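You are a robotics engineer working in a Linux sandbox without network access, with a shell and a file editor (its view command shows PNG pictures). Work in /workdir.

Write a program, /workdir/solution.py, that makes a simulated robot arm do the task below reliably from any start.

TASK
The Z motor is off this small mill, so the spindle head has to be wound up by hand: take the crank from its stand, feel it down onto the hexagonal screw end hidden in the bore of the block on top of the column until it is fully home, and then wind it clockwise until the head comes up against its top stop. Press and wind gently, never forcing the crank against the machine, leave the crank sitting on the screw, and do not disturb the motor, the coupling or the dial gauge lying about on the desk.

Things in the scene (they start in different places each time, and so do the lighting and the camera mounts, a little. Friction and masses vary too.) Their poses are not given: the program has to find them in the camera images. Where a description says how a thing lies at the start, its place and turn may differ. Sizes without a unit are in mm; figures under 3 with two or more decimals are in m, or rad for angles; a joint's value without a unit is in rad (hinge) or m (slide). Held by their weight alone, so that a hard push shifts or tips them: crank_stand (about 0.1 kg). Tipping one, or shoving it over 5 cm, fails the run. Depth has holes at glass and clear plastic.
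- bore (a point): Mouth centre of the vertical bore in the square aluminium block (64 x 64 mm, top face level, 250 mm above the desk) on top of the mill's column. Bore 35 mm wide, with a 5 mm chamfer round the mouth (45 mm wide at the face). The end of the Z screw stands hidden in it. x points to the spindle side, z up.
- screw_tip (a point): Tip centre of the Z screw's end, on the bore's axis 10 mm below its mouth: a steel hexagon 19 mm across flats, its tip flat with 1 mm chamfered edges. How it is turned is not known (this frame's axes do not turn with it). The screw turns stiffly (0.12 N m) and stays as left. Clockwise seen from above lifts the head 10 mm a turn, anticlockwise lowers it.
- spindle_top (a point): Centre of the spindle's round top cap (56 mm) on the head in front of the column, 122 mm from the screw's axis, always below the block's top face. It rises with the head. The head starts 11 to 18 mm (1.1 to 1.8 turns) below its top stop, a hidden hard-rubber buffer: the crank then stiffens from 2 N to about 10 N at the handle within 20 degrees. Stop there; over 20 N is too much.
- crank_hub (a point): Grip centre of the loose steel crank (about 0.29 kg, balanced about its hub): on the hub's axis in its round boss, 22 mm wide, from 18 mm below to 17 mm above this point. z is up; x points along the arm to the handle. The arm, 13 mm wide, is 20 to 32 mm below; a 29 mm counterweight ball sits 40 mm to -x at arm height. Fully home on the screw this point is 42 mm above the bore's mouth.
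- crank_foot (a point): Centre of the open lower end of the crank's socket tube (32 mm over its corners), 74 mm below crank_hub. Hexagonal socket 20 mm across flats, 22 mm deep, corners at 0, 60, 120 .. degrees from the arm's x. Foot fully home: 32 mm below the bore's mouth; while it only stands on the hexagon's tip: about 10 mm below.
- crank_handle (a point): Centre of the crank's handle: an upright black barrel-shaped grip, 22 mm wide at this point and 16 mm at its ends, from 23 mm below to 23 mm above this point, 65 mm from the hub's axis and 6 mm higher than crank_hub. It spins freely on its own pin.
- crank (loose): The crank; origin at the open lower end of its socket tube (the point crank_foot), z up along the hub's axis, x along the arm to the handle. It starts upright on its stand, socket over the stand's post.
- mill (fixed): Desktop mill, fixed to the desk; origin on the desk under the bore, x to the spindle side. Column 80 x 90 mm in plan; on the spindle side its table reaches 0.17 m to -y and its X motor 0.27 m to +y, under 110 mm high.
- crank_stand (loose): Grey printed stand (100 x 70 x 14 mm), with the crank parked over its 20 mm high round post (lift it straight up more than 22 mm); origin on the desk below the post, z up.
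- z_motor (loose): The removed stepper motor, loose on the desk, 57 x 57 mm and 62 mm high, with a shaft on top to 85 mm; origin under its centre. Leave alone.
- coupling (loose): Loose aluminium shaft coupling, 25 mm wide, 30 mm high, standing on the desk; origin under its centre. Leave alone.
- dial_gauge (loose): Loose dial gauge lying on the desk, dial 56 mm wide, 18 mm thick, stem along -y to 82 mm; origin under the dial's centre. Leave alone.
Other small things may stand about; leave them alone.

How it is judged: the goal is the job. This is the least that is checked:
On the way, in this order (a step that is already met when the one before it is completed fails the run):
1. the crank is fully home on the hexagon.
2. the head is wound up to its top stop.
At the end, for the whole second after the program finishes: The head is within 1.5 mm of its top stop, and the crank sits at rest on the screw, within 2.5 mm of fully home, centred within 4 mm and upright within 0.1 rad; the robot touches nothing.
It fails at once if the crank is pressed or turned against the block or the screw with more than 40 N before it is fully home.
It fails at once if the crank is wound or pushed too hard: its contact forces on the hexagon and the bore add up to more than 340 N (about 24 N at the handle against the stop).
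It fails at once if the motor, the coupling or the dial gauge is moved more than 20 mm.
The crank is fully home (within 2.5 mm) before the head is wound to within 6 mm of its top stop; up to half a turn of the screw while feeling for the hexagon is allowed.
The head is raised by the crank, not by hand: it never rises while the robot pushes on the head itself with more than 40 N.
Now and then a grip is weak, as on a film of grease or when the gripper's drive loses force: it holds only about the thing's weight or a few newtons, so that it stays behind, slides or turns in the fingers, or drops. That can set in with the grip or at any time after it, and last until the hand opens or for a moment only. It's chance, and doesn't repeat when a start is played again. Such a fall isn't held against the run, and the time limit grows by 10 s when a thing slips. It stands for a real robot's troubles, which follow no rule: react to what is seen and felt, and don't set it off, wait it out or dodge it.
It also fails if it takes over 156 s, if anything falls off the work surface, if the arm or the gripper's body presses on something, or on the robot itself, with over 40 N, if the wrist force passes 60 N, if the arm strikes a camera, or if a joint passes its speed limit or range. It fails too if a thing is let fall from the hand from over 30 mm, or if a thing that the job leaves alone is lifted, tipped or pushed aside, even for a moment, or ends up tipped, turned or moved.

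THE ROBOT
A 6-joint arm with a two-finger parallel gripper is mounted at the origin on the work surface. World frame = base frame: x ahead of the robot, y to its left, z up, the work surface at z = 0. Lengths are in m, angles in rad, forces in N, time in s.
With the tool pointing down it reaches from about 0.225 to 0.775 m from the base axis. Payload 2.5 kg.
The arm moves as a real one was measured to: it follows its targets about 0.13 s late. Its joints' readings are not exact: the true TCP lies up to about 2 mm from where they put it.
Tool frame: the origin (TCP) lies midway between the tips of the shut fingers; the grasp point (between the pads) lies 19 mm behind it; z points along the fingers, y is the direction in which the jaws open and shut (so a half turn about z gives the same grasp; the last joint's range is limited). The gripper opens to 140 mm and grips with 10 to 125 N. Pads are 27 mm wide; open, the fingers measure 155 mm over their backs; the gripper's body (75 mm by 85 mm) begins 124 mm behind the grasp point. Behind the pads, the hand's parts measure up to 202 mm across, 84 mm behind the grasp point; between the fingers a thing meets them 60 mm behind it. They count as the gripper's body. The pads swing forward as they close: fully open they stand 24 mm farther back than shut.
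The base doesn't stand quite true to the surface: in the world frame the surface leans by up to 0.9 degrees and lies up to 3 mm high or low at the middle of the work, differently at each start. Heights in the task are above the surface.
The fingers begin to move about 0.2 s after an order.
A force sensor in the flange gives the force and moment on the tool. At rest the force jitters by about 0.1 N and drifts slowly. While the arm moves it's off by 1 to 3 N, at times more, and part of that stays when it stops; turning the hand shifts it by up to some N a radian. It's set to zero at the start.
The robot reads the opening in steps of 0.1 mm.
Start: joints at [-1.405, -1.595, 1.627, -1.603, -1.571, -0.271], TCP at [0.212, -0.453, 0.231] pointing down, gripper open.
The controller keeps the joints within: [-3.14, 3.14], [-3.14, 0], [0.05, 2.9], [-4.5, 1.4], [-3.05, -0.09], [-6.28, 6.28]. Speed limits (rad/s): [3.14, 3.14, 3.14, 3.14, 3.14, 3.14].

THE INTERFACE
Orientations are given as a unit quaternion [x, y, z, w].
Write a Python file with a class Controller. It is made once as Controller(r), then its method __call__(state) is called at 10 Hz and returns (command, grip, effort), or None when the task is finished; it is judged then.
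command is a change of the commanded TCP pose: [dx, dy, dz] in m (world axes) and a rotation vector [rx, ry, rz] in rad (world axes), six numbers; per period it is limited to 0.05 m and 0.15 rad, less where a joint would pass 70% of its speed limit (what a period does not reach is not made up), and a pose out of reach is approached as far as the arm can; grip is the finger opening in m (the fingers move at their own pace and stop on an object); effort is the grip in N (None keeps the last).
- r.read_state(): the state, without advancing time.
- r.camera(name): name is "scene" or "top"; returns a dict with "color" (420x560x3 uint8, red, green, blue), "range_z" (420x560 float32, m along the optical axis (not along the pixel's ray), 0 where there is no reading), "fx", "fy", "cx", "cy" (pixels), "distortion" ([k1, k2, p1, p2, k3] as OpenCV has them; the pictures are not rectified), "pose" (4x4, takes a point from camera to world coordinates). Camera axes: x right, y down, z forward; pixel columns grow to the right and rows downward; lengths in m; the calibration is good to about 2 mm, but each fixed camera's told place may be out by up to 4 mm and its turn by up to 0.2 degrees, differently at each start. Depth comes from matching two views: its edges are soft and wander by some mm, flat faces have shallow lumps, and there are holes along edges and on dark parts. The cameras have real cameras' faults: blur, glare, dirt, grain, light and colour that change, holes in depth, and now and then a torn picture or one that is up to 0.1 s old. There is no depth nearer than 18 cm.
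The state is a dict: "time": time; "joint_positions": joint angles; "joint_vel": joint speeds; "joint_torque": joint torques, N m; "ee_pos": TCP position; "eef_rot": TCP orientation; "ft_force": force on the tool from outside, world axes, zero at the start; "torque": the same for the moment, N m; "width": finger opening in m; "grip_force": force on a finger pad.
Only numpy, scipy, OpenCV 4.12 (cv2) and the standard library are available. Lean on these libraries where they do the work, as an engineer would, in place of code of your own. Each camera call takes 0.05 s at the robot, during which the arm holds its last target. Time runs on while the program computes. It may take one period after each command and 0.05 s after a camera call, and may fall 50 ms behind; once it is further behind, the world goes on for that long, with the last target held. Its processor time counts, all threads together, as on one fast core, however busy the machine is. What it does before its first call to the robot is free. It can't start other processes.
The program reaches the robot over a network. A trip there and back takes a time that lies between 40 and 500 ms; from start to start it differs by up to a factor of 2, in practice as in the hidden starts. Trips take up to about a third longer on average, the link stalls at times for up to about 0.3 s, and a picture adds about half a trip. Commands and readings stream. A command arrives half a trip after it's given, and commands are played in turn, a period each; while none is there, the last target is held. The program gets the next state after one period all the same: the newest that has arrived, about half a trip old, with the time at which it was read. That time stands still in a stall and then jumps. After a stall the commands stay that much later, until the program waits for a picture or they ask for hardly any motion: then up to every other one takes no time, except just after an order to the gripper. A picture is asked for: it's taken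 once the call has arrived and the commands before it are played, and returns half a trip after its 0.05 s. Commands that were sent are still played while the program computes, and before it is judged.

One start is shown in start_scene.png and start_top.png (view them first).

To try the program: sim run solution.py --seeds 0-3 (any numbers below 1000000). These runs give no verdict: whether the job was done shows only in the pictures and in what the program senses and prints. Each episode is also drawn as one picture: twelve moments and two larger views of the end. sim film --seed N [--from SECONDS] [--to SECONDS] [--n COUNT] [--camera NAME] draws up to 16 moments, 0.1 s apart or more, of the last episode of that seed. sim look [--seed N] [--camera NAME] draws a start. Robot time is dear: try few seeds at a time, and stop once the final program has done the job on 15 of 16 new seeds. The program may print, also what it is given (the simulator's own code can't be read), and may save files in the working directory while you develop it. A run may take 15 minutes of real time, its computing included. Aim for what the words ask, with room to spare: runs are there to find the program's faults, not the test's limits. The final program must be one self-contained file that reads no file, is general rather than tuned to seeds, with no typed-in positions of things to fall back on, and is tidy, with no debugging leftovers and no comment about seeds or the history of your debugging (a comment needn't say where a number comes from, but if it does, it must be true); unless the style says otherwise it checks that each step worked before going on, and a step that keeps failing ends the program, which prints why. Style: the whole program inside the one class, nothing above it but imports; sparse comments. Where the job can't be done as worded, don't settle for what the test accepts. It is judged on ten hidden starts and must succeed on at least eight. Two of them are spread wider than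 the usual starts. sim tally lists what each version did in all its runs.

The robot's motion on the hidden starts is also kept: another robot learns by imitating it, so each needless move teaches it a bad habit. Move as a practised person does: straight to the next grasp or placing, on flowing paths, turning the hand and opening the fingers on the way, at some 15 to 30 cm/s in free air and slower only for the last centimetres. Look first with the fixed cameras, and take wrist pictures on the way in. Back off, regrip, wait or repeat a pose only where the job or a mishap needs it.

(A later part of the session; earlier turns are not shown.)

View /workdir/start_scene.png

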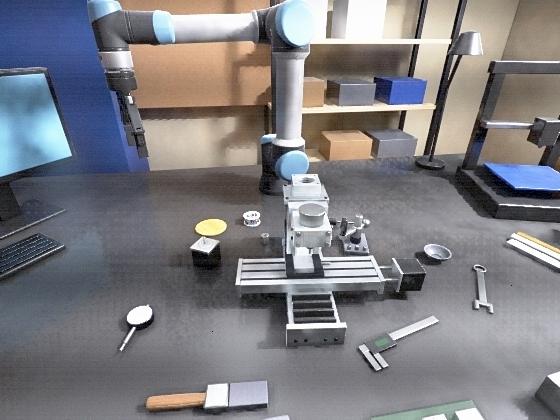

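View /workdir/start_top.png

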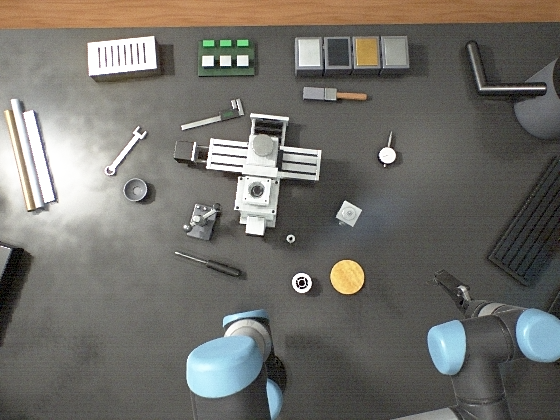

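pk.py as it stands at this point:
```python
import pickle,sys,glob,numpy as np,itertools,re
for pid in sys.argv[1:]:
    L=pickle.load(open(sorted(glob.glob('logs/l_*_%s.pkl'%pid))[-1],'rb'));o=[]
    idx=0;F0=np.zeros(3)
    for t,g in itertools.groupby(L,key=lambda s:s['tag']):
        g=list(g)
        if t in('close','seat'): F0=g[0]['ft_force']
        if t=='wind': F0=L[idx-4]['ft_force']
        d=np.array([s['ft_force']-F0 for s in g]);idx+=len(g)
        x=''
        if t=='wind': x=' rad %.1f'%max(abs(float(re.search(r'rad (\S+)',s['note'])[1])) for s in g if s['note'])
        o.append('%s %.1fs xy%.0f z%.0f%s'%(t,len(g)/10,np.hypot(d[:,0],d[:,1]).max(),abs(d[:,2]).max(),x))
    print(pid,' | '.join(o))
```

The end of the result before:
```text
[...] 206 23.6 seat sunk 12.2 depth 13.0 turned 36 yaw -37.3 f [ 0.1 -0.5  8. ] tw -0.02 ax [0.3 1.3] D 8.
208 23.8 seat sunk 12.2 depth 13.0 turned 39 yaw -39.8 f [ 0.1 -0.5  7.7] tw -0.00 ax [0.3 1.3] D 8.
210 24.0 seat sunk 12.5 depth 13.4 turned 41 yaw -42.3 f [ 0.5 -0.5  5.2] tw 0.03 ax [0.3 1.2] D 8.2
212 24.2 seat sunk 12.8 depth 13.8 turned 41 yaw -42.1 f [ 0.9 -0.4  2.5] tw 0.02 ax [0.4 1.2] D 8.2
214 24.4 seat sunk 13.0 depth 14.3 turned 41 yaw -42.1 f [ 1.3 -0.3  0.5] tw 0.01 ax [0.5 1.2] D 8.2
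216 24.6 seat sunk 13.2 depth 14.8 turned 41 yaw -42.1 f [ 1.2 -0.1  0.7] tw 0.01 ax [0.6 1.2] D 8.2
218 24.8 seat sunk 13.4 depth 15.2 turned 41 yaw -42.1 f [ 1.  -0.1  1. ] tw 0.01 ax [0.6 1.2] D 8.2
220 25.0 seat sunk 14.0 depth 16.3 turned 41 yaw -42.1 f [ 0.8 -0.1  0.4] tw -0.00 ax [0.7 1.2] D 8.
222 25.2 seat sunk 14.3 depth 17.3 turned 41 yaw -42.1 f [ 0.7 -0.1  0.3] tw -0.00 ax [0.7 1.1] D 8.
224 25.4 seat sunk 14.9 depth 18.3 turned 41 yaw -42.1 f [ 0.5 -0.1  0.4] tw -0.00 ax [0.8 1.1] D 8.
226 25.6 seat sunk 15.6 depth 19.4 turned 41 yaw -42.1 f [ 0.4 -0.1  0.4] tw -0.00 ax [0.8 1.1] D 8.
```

```bash
cd /workdir && sim run solution.py --seeds 300-307
```

```text
seed 300: ran (46.39 s, 0.1 s of it while the program computed)
  peaks (forces smoothed over 0.04 s; joint_speed as a share of its limit): {'wrist_N': 12.29, 'joint_speed': 0.23}
  printed:
    done: the head is at its top stop after 1.76 turns
seed 301: ran (46.73 s, 0.09 s of it while the program computed)
  peaks (forces smoothed over 0.04 s; joint_speed as a share of its limit): {'wrist_N': 11.12, 'joint_speed': 0.5}
  printed:
    done: the head is at its top stop after 1.55 turns
seed 302: ran (49.75 s, 0.08 s of it while the program computed)
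  peaks (forces smoothed over 0.04 s; joint_speed as a share of its limit): {'wrist_N': 11.48, 'joint_speed': 0.23}
  printed:
    done: the head is at its top stop after 1.80 turns
seed 303: ran (47.87 s, 0.1 s of it while the program computed)
  peaks (forces smoothed over 0.04 s; joint_speed as a share of its limit): {'wrist_N': 13.08, 'joint_speed': 0.28}
  printed:
    done: the head is at its top stop after 1.68 turns
seed 304: ran (45.69 s)
  peaks (forces smoothed over 0.04 s; joint_speed as a share of its limit): {'wrist_N': 13.52, 'joint_speed': 0.28}
  printed:
    done: the head is at its top stop after 1.42 turns
seed 305: ran (54.92 s, 0.07 s of it while the program computed)
  peaks (forces smoothed over 0.04 s; joint_speed as a share of its limit): {'wrist_N': 17.06, 'joint_speed': 0.3}
  printed:
    looking again: the crank may have slid in the fingers, so its depth is in doubt
    done: the head is at its top stop after 1.73 turns
seed 306: ran (51.56 s, 0.2 s of it while the program computed)
  peaks (forces smoothed over 0.04 s; joint_speed as a share of its limit): {'wrist_N': 12.91, 'joint_speed': 0.28}
  printed:
    looking again: the crank is not in the fingers
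    done: the head is at its top stop after 1.60 turns
seed 307: ran (35.24 s, 0.09 s of it while the program computed)
  peaks (forces smoothed over 0.04 s; joint_speed as a share of its limit): {'wrist_N': 12.1, 'joint_speed': 0.56}
  printed:
    done: the head is at its top stop after 1.23 turns
seed 300 drawn, picture: /workdir/pics/film_69_300.png
seed 301 drawn, picture: /workdir/pics/film_69_301.png
seed 302 drawn, picture: /workdir/pics/film_69_302.png
seed 303 drawn, picture: /workdir/pics/film_69_303.png
seed 304 drawn, picture: /workdir/pics/film_69_304.png
seed 305 drawn, picture: /workdir/pics/film_69_305.png
seed 306 drawn, picture: /workdir/pics/film_69_306.png
seed 307 drawn, picture: /workdir/pics/film_69_307.png
8 run
```

View /workdir/pics/film_69_305.png

View /workdir/pics/film_69_306.png

```bash
cd /workdir && sim tally | tail -5
```

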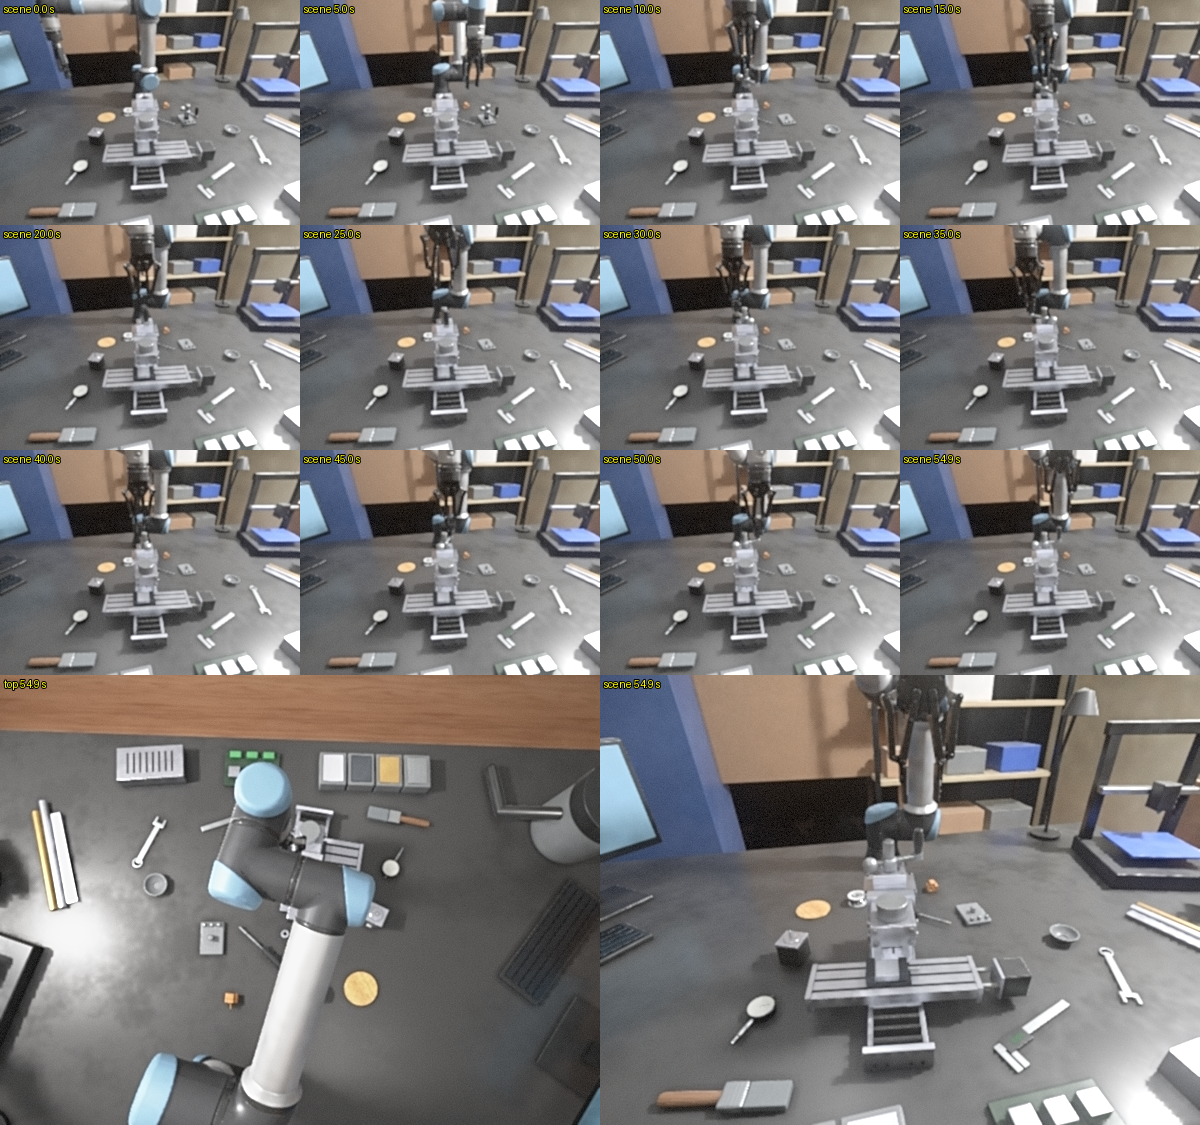

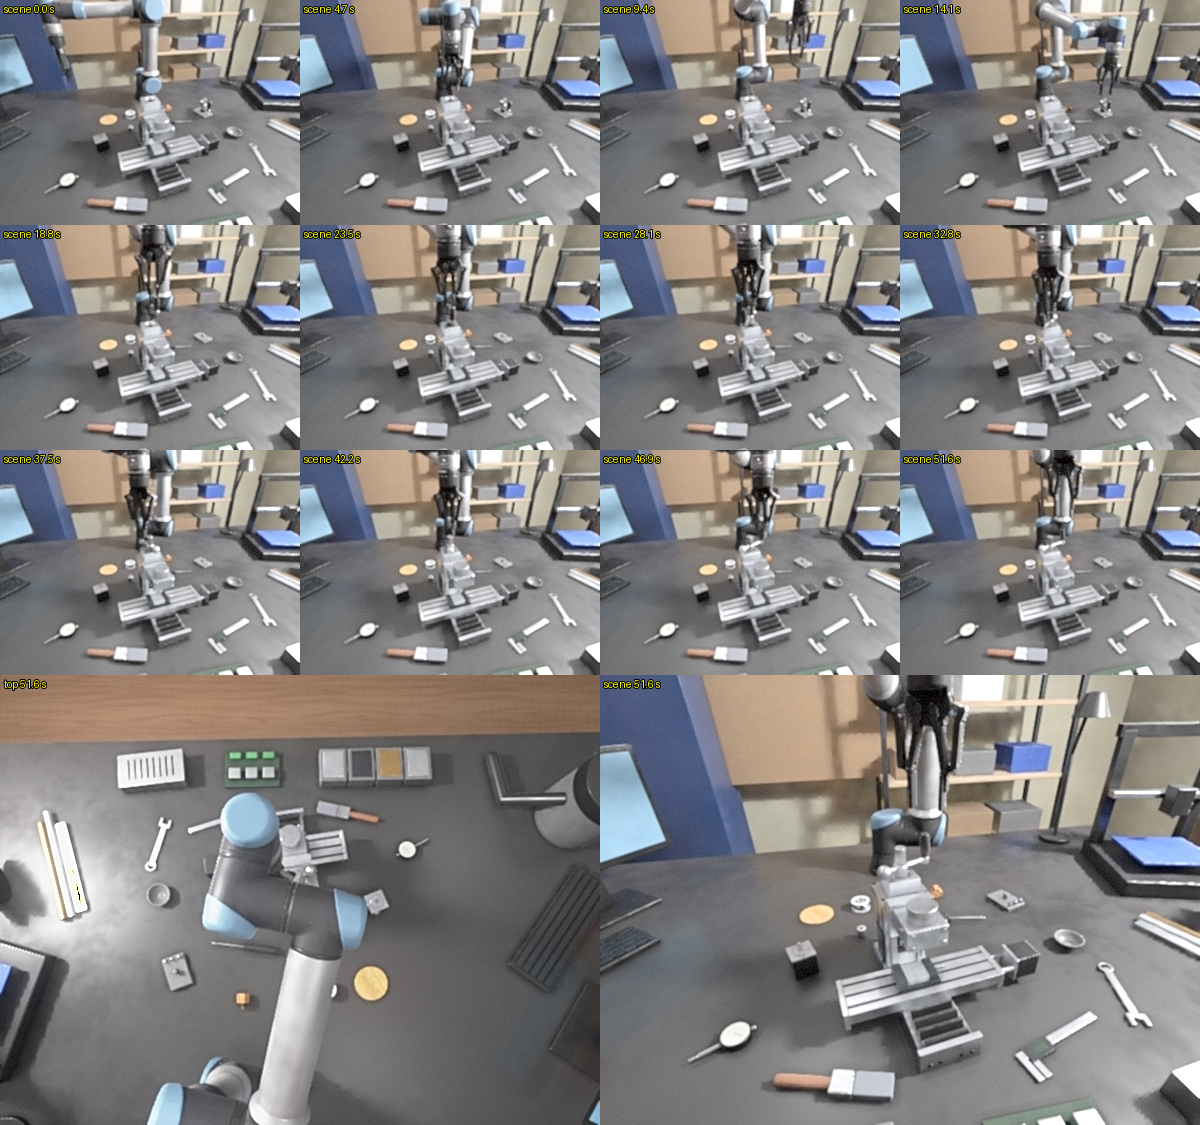

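```text
version 16, dbg.py: 3 runs, on seeds 100,102,107; peak wrist force 33 N, highest fall 184 mm, largest shift of a thing to be left alone 8 mm
version 17, dbg.py: 5 runs, on seeds 100,102,107,201,203; peak wrist force 14 N, highest fall 0 mm, largest shift of a thing to be left alone 0 mm
version 18, solution.py: 8 runs, on seeds 200-207; peak wrist force 16 N, highest fall 0 mm, largest shift of a thing to be left alone 2 mm
version 19, dbg.py: 2 runs, on seeds 102,201; peak wrist force 12 N, highest fall 0 mm, largest shift of a thing to be left alone 0 mm
version 20, solution.py as it stands: 8 runs, on seeds 300-307; peak wrist force 17 N, highest fall 0 mm, largest shift of a thing to be left alone 1 mm
```

```bash
cd /workdir && sim run solution.py --seeds 308-315; sim tally | tail -2
```

```text
seed 308: ran (52.08 s, 0.1 s of it while the program computed)
  peaks (forces smoothed over 0.04 s; joint_speed as a share of its limit): {'wrist_N': 23.63, 'joint_speed': 0.21}
  printed:
    done: the head is at its top stop after 1.79 turns
seed 309: ran (77.75 s, 0.11 s of it while the program computed)
  peaks (forces smoothed over 0.04 s; joint_speed as a share of its limit): {'wrist_N': 19.23, 'joint_speed': 0.57}
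  printed:
    landing the crank again: it has stuck or slipped
    landing the crank again: it has stuck or slipped
    landing the crank again: it has stuck or slipped
    done: the head is at its top stop after 1.73 turns
seed 310: ran (43.18 s, 0.09 s of it while the program computed)
  peaks (forces smoothed over 0.04 s; joint_speed as a share of its limit): {'wrist_N': 20.98, 'joint_speed': 0.57}
  printed:
    landing the crank again: it has stuck or slipped
    done: the head is at its top stop after 1.12 turns
seed 311: ran (33.42 s, 0.09 s of it while the program computed)
  peaks (forces smoothed over 0.04 s; joint_speed as a share of its limit): {'wrist_N': 11.22, 'joint_speed': 0.22}
  printed:
    done: the head is at its top stop after 1.20 turns
seed 312: ran (43.08 s, 0.08 s of it while the program computed)
  peaks (forces smoothed over 0.04 s; joint_speed as a share of its limit): {'wrist_N': 11.74, 'joint_speed': 0.28}
  printed:
    done: the head is at its top stop after 1.54 turns
seed 313: ran (46.18 s, 0.07 s of it while the program computed)
  peaks (forces smoothed over 0.04 s; joint_speed as a share of its limit): {'wrist_N': 12.22, 'joint_speed': 0.28}
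  printed:
    done: the head is at its top stop after 1.48 turns
seed 314: ran (39.68 s, 0.11 s of it while the program computed)
  peaks (forces smoothed over 0.04 s; joint_speed as a share of its limit): {'wrist_N': 12.33, 'joint_speed': 0.27}
  printed:
    done: the head is at its top stop after 1.64 turns
seed 315: ran (52.19 s, 0.19 s of it while the program computed)
  peaks (forces smoothed over 0.04 s; joint_speed as a share of its limit): {'wrist_N': 12.69, 'joint_speed': 0.31}
  printed:
    looking again: the crank is not in the fingers
    done: the head is at its top stop after 1.71 turns
seed 308 drawn, picture: /workdir/pics/film_77_308.png
seed 309 drawn, picture: /workdir/pics/film_77_309.png
seed 310 drawn, picture: /workdir/pics/film_77_310.png
seed 311 drawn, picture: /workdir/pics/film_77_311.png
seed 312 drawn, picture: /workdir/pics/film_77_312.png
seed 313 drawn, picture: /workdir/pics/film_77_313.png
seed 314 drawn, picture: /workdir/pics/film_77_314.png
seed 315 drawn, picture: /workdir/pics/film_77_315.png
8 run
version 19, dbg.py: 2 runs, on seeds 102,201; peak wrist force 12 N, highest fall 0 mm, largest shift of a thing to be left alone 0 mm
version 20, solution.py as it stands: 16 runs, on seeds 300-315; peak wrist force 24 N, highest fall 0 mm, largest shift of a thing to be left alone 6 mm
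```

View /workdir/pics/film_77_315.png

View /workdir/pics/film_77_309.png

View /workdir/pics/film_77_308.png

View /workdir/pics/film_77_310.png

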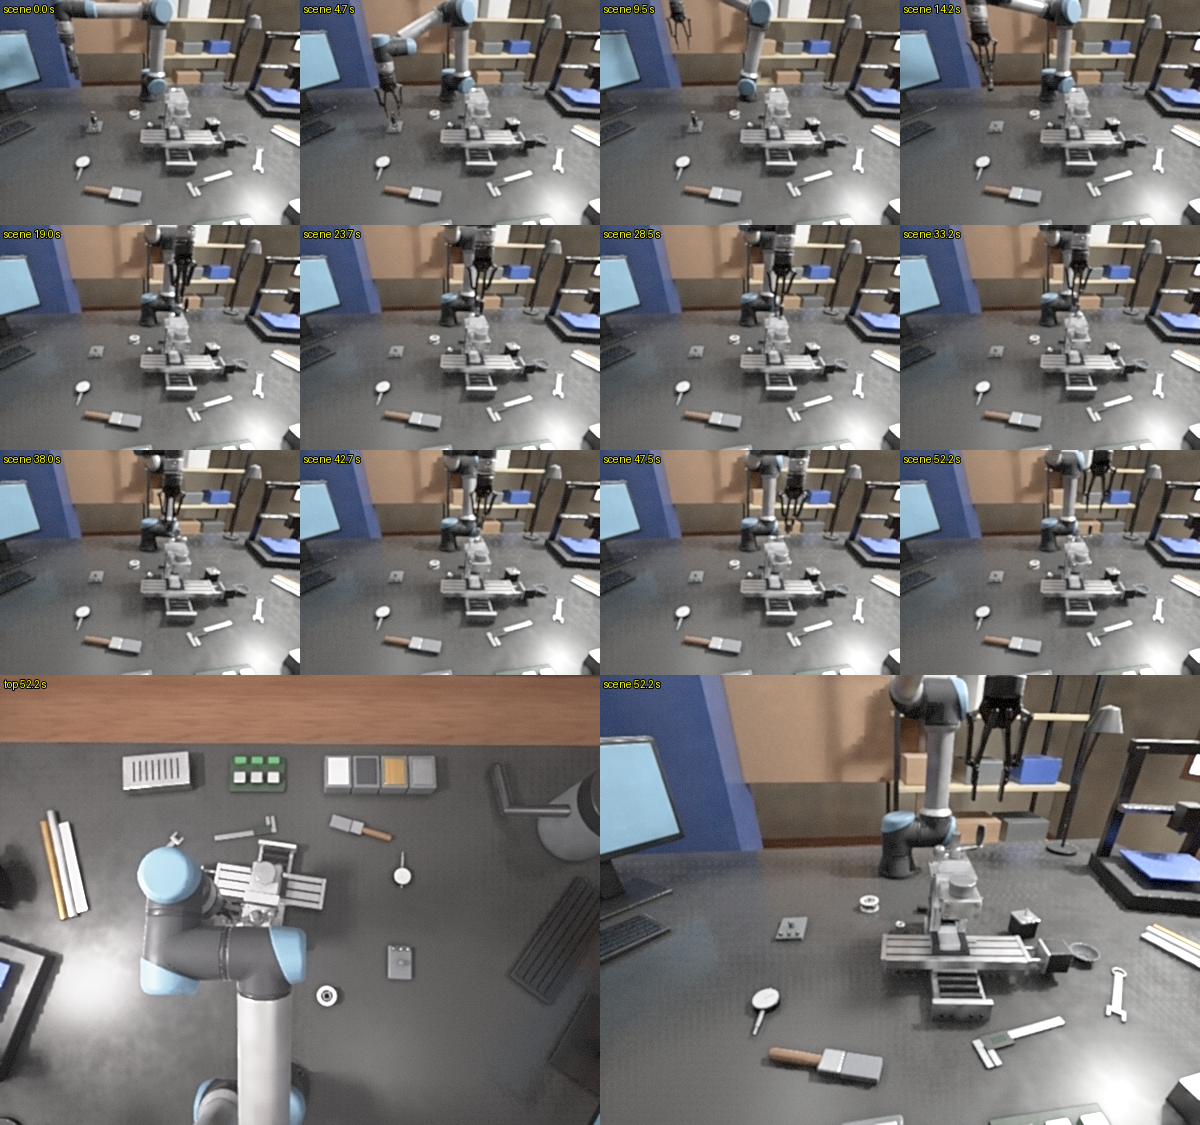

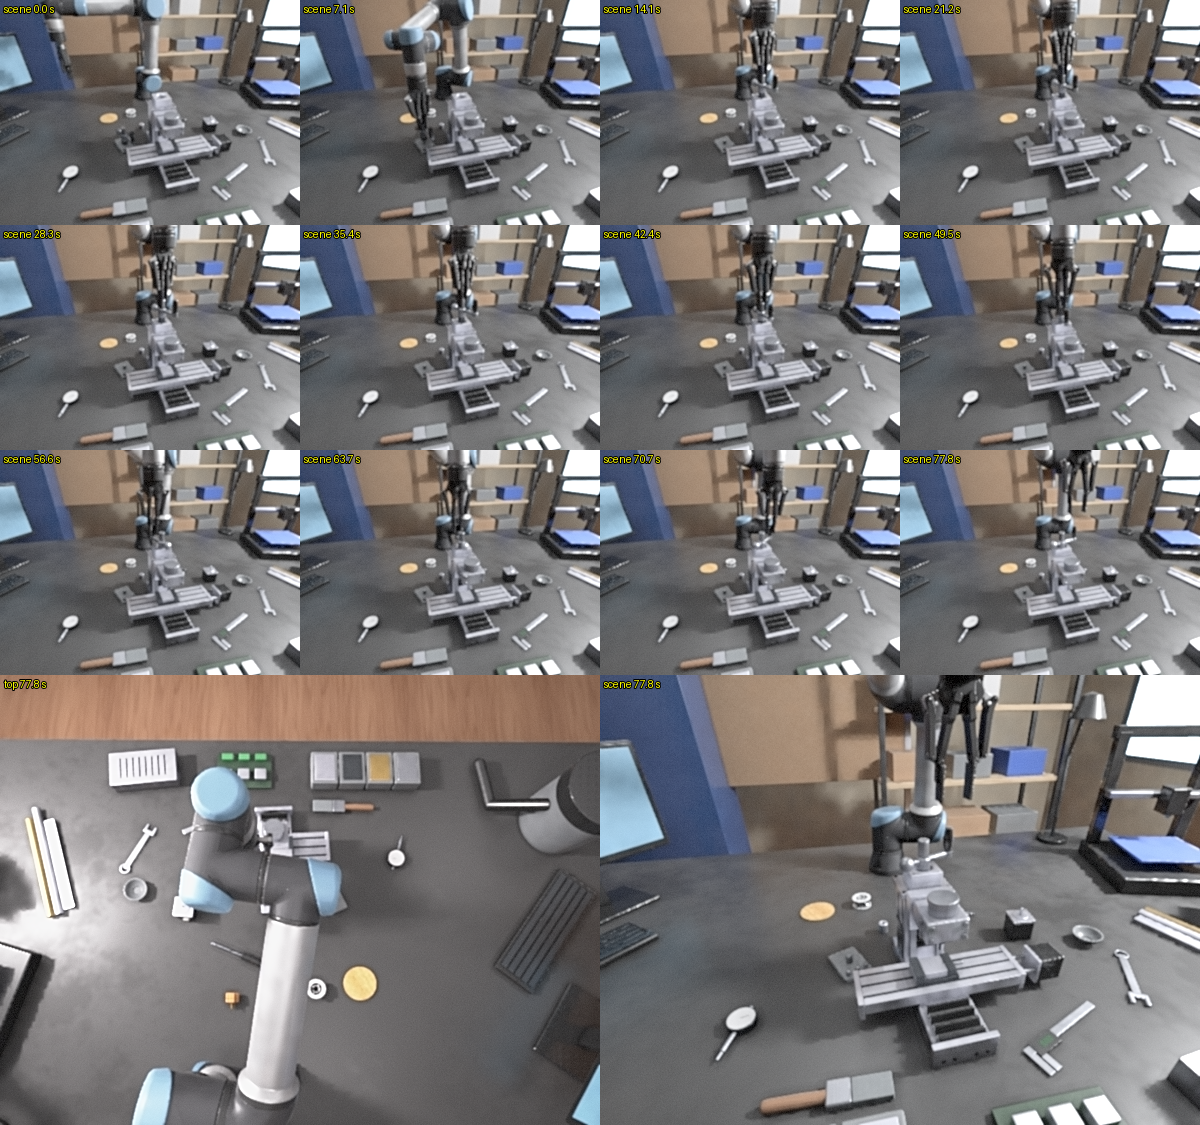

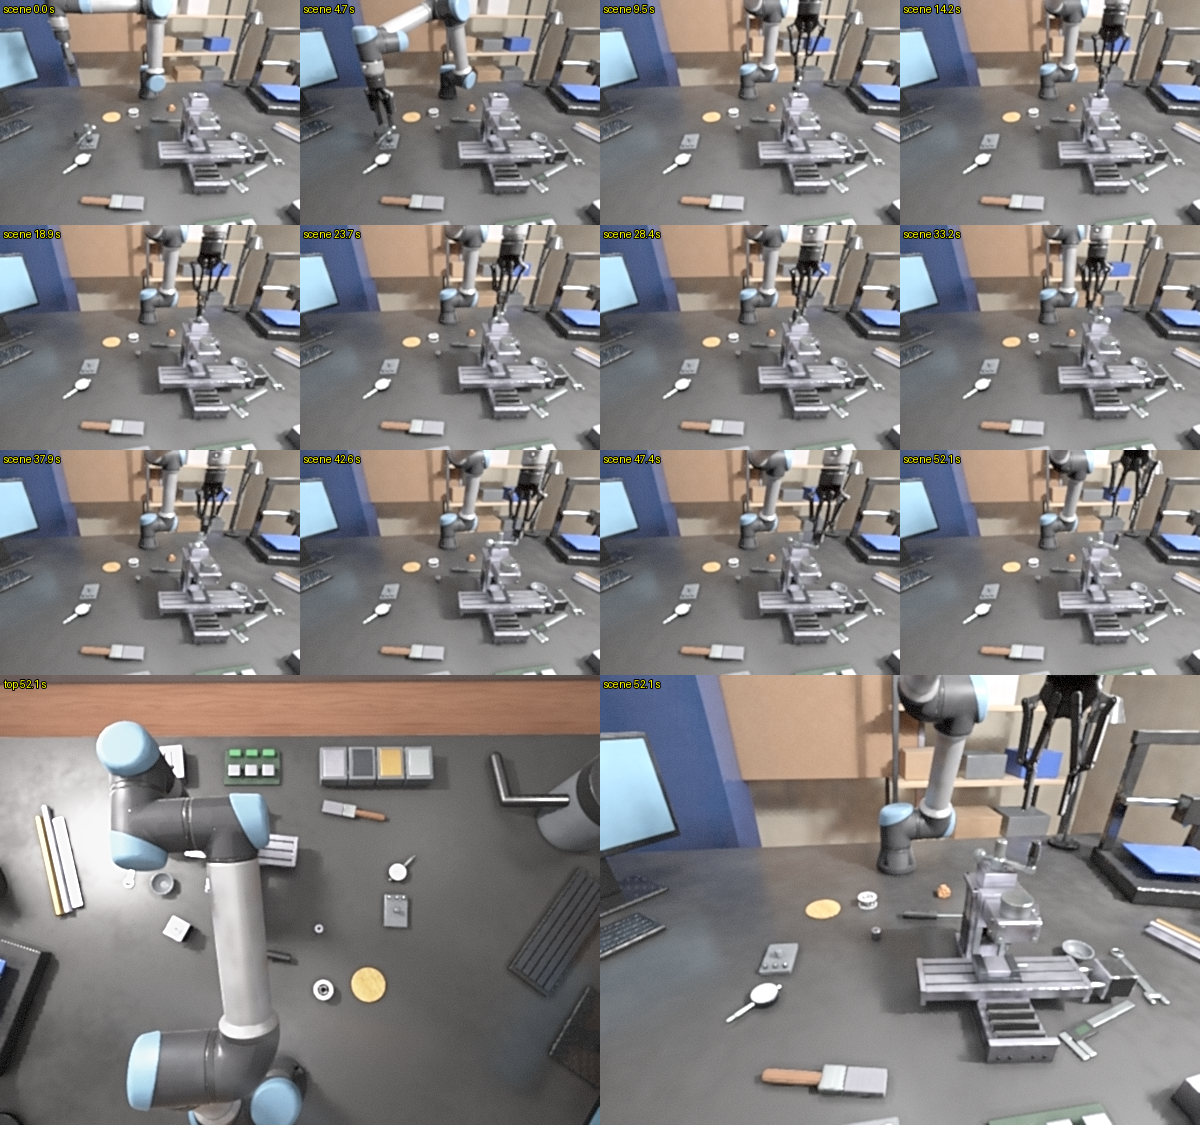

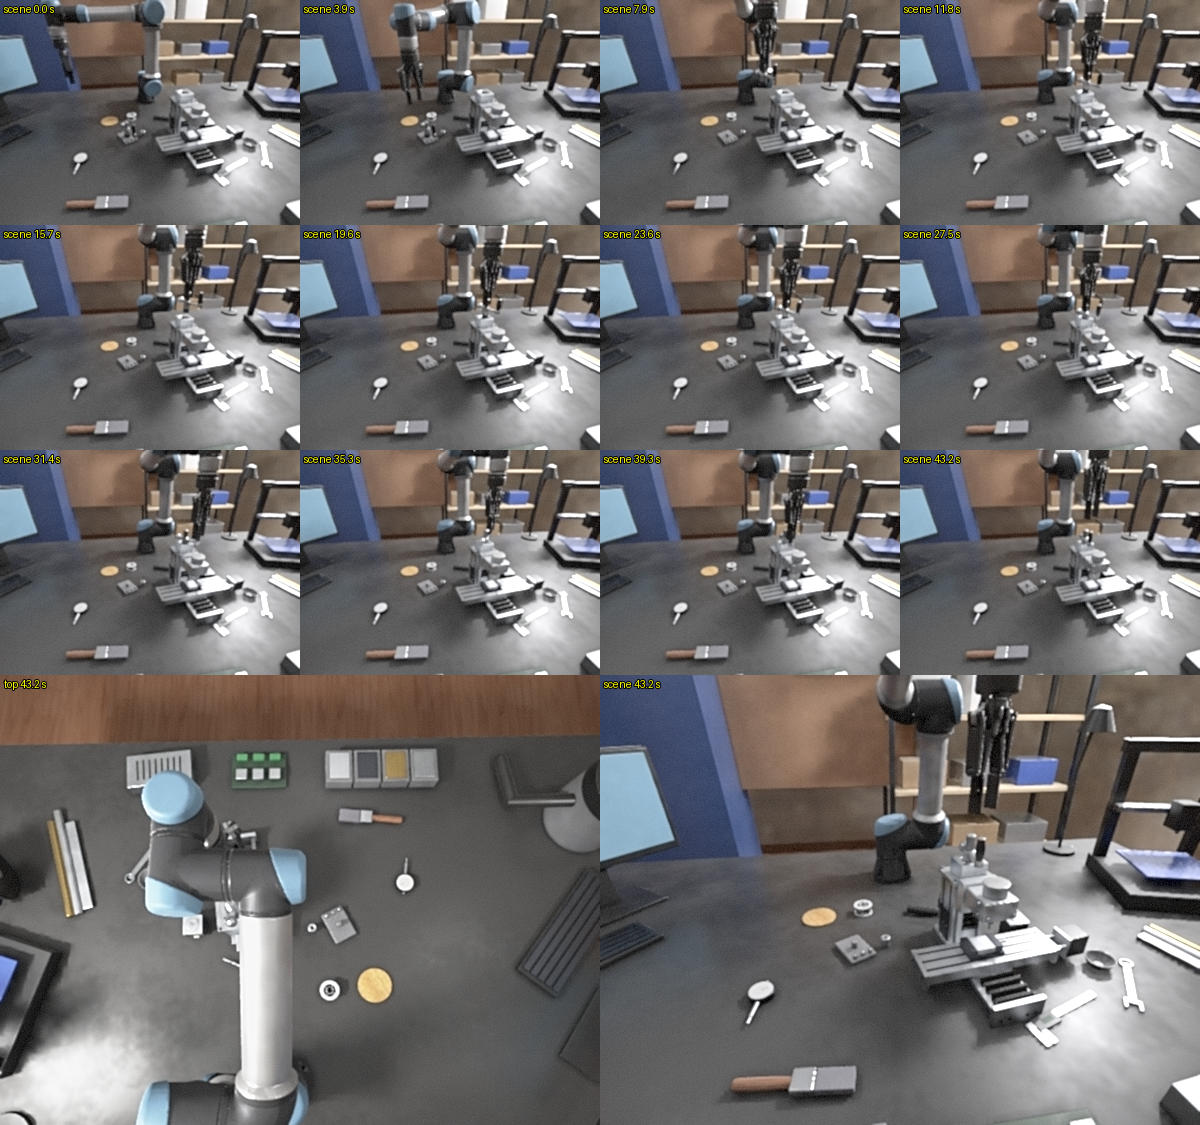

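```bash
cd /workdir && sim film --seed 315 --from 4 --to 15.5 --n 12 --camera top; cp pics/film_77_309.png pics/keep309.png; sim run dbg.py --seeds 308-310 | tee o.txt; python3 pk.py $(awk '$1=="log"{print $2}' o.txt); sim tally | tail -2
```

```text
picture: /workdir/pics/part_5_315.png
seed 308: ran (51.16 s, 0.06 s of it while the program computed)
  peaks (forces smoothed over 0.04 s; joint_speed as a share of its limit): {'wrist_N': 10.27, 'joint_speed': 0.21}
  printed:
    bore cost 0.09 crank cost 0.11 survey [0.567 0.132 0.249] [ 0.7 -2.2 -5.7] [ 0.501 -0.351  0.086] -0.48
    log 9099
    costs [0.141 0.139 0.139] hover [-2.3 -4.   0. ] [-0.  -0.   1.9]
    seated 32.9 tip 11.8 turned 8 t 24.6 D 7.9 [-1.7 -2.2  0. ] [0.4 1.9 0. ]
    stop turns 1.787 expected 1.698 drag 9.3 t 47.5 [-0.3  0.1 65.3]
    end gap 0.6
    done: the head is at its top stop after 1.79 turns
seed 309: ran (70.04 s)
  peaks (forces smoothed over 0.04 s; joint_speed as a share of its limit): {'wrist_N': 18.81, 'joint_speed': 0.58}
  printed:
    bore cost 0.14 crank cost 0.10 survey [ 0.573 -0.014  0.25 ] [ 1.7  3.  -0.2] [ 0.552 -0.184  0.086] 0.61
    log 9100
    costs [0.232 0.224 0.205] hover [ 0.2 -1.6  0.1] [ 0.   0.  -4.7]
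    landing the crank again: it has stuck or slipped
    costs [0.19  0.184 0.182] hover [ 1.7 -1.5  0. ] [0.  0.  0.7]
    landing the crank again: it has stuck or slipped
    costs [0.195 0.187 0.173] hover [ 1.2 -1.2  0.1] [0.  0.  0.3]
    seated 32.1 tip 11.0 turned 29 t 42.8 D 8.2 [ 0.  -3.8  0. ] [-0.9 -2.4  0. ]
    stop turns 1.700 expected 1.638 drag 9.5 t 66.3 [-1.1  2.4 65.5]
    end gap -1.5
    done: the head is at its top stop after 1.71 turns
seed 310: ran (67.43 s)
  peaks (forces smoothed over 0.04 s; joint_speed as a share of its limit): {'wrist_N': 23.28, 'joint_speed': 0.57}
  printed:
    bore cost 0.06 crank cost 0.09 survey [0.479 0.13  0.248] [-6.1  2.3 -3.7] [ 0.467 -0.155  0.09 ] 0.58
    log 9103
    costs [0.201 0.201 0.202] hover [-2.7 -4.3  0. ] [-0.  -0.  -2.7]
    landing the crank again: it has stuck or slipped
    costs [0.181 0.181 0.178] hover [ 2.3  0.2 -0. ] [ 0.  0. -1.]
    landing the crank again: it has stuck or slipped
    costs [0.238 0.233 0.231] hover [ 0.3 -2.  -0. ] [-0.  -0.   1.2]
    seated 32.1 tip 10.9 turned 0 t 49.8 D 7.7 [ 0.8 -2.1  0. ] [ 1.3 -0.3 -0. ]
    stop turns 1.217 expected 1.147 drag 10.0 t 64.0 [-0.6 -0.6 65.3]
    end gap 2.5
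    done: the head is at its top stop after 1.22 turns
seed 308 drawn, picture: /workdir/pics/film_80_308.png
seed 309 drawn, picture: /workdir/pics/film_80_309.png
seed 310 drawn, picture: /workdir/pics/film_80_310.png
3 run
9099 go 2.2s xy2 z1 | close 1.0s xy1 z1 | carry 4.0s xy3 z4 | seat 14.4s xy3 z9 | shift 2.1s xy2 z12 | wind 20.8s xy9 z2 rad 2.1 | leave 1.3s xy11 z1
9100 go 2.7s xy5 z2 | close 1.0s xy4 z1 | carry 2.8s xy3 z5 | seat 6.1s xy4 z20 | reland 1.0s xy2 z13 | seat 6.4s xy4 z22 | reland 1.0s xy6 z13 | seat 16.7s xy3 z11 | shift 2.1s xy2 z12 | wind 21.4s xy8 z5 rad 8.2 | leave 1.3s xy11 z6
9103 go 2.6s xy4 z1 | close 0.9s xy1 z1 | carry 3.2s xy2 z5 | seat 5.4s xy5 z27 | reland 0.9s xy5 z11 | seat 20.2s xy3 z15 | reland 1.1s xy3 z8 | seat 11.7s xy2 z9 | shift 1.9s xy3 z13 | wind 12.4s xy8 z3 rad 2.1 | leave 1.3s xy11 z2
version 19, dbg.py: 5 runs, on seeds 102,201,308-310; peak wrist force 23 N, highest fall 0 mm, largest shift of a thing to be left alone 1 mm
version 20, solution.py as it stands: 16 runs, on seeds 300-315; peak wrist force 24 N, highest fall 0 mm, largest shift of a thing to be left alone 6 mm
```

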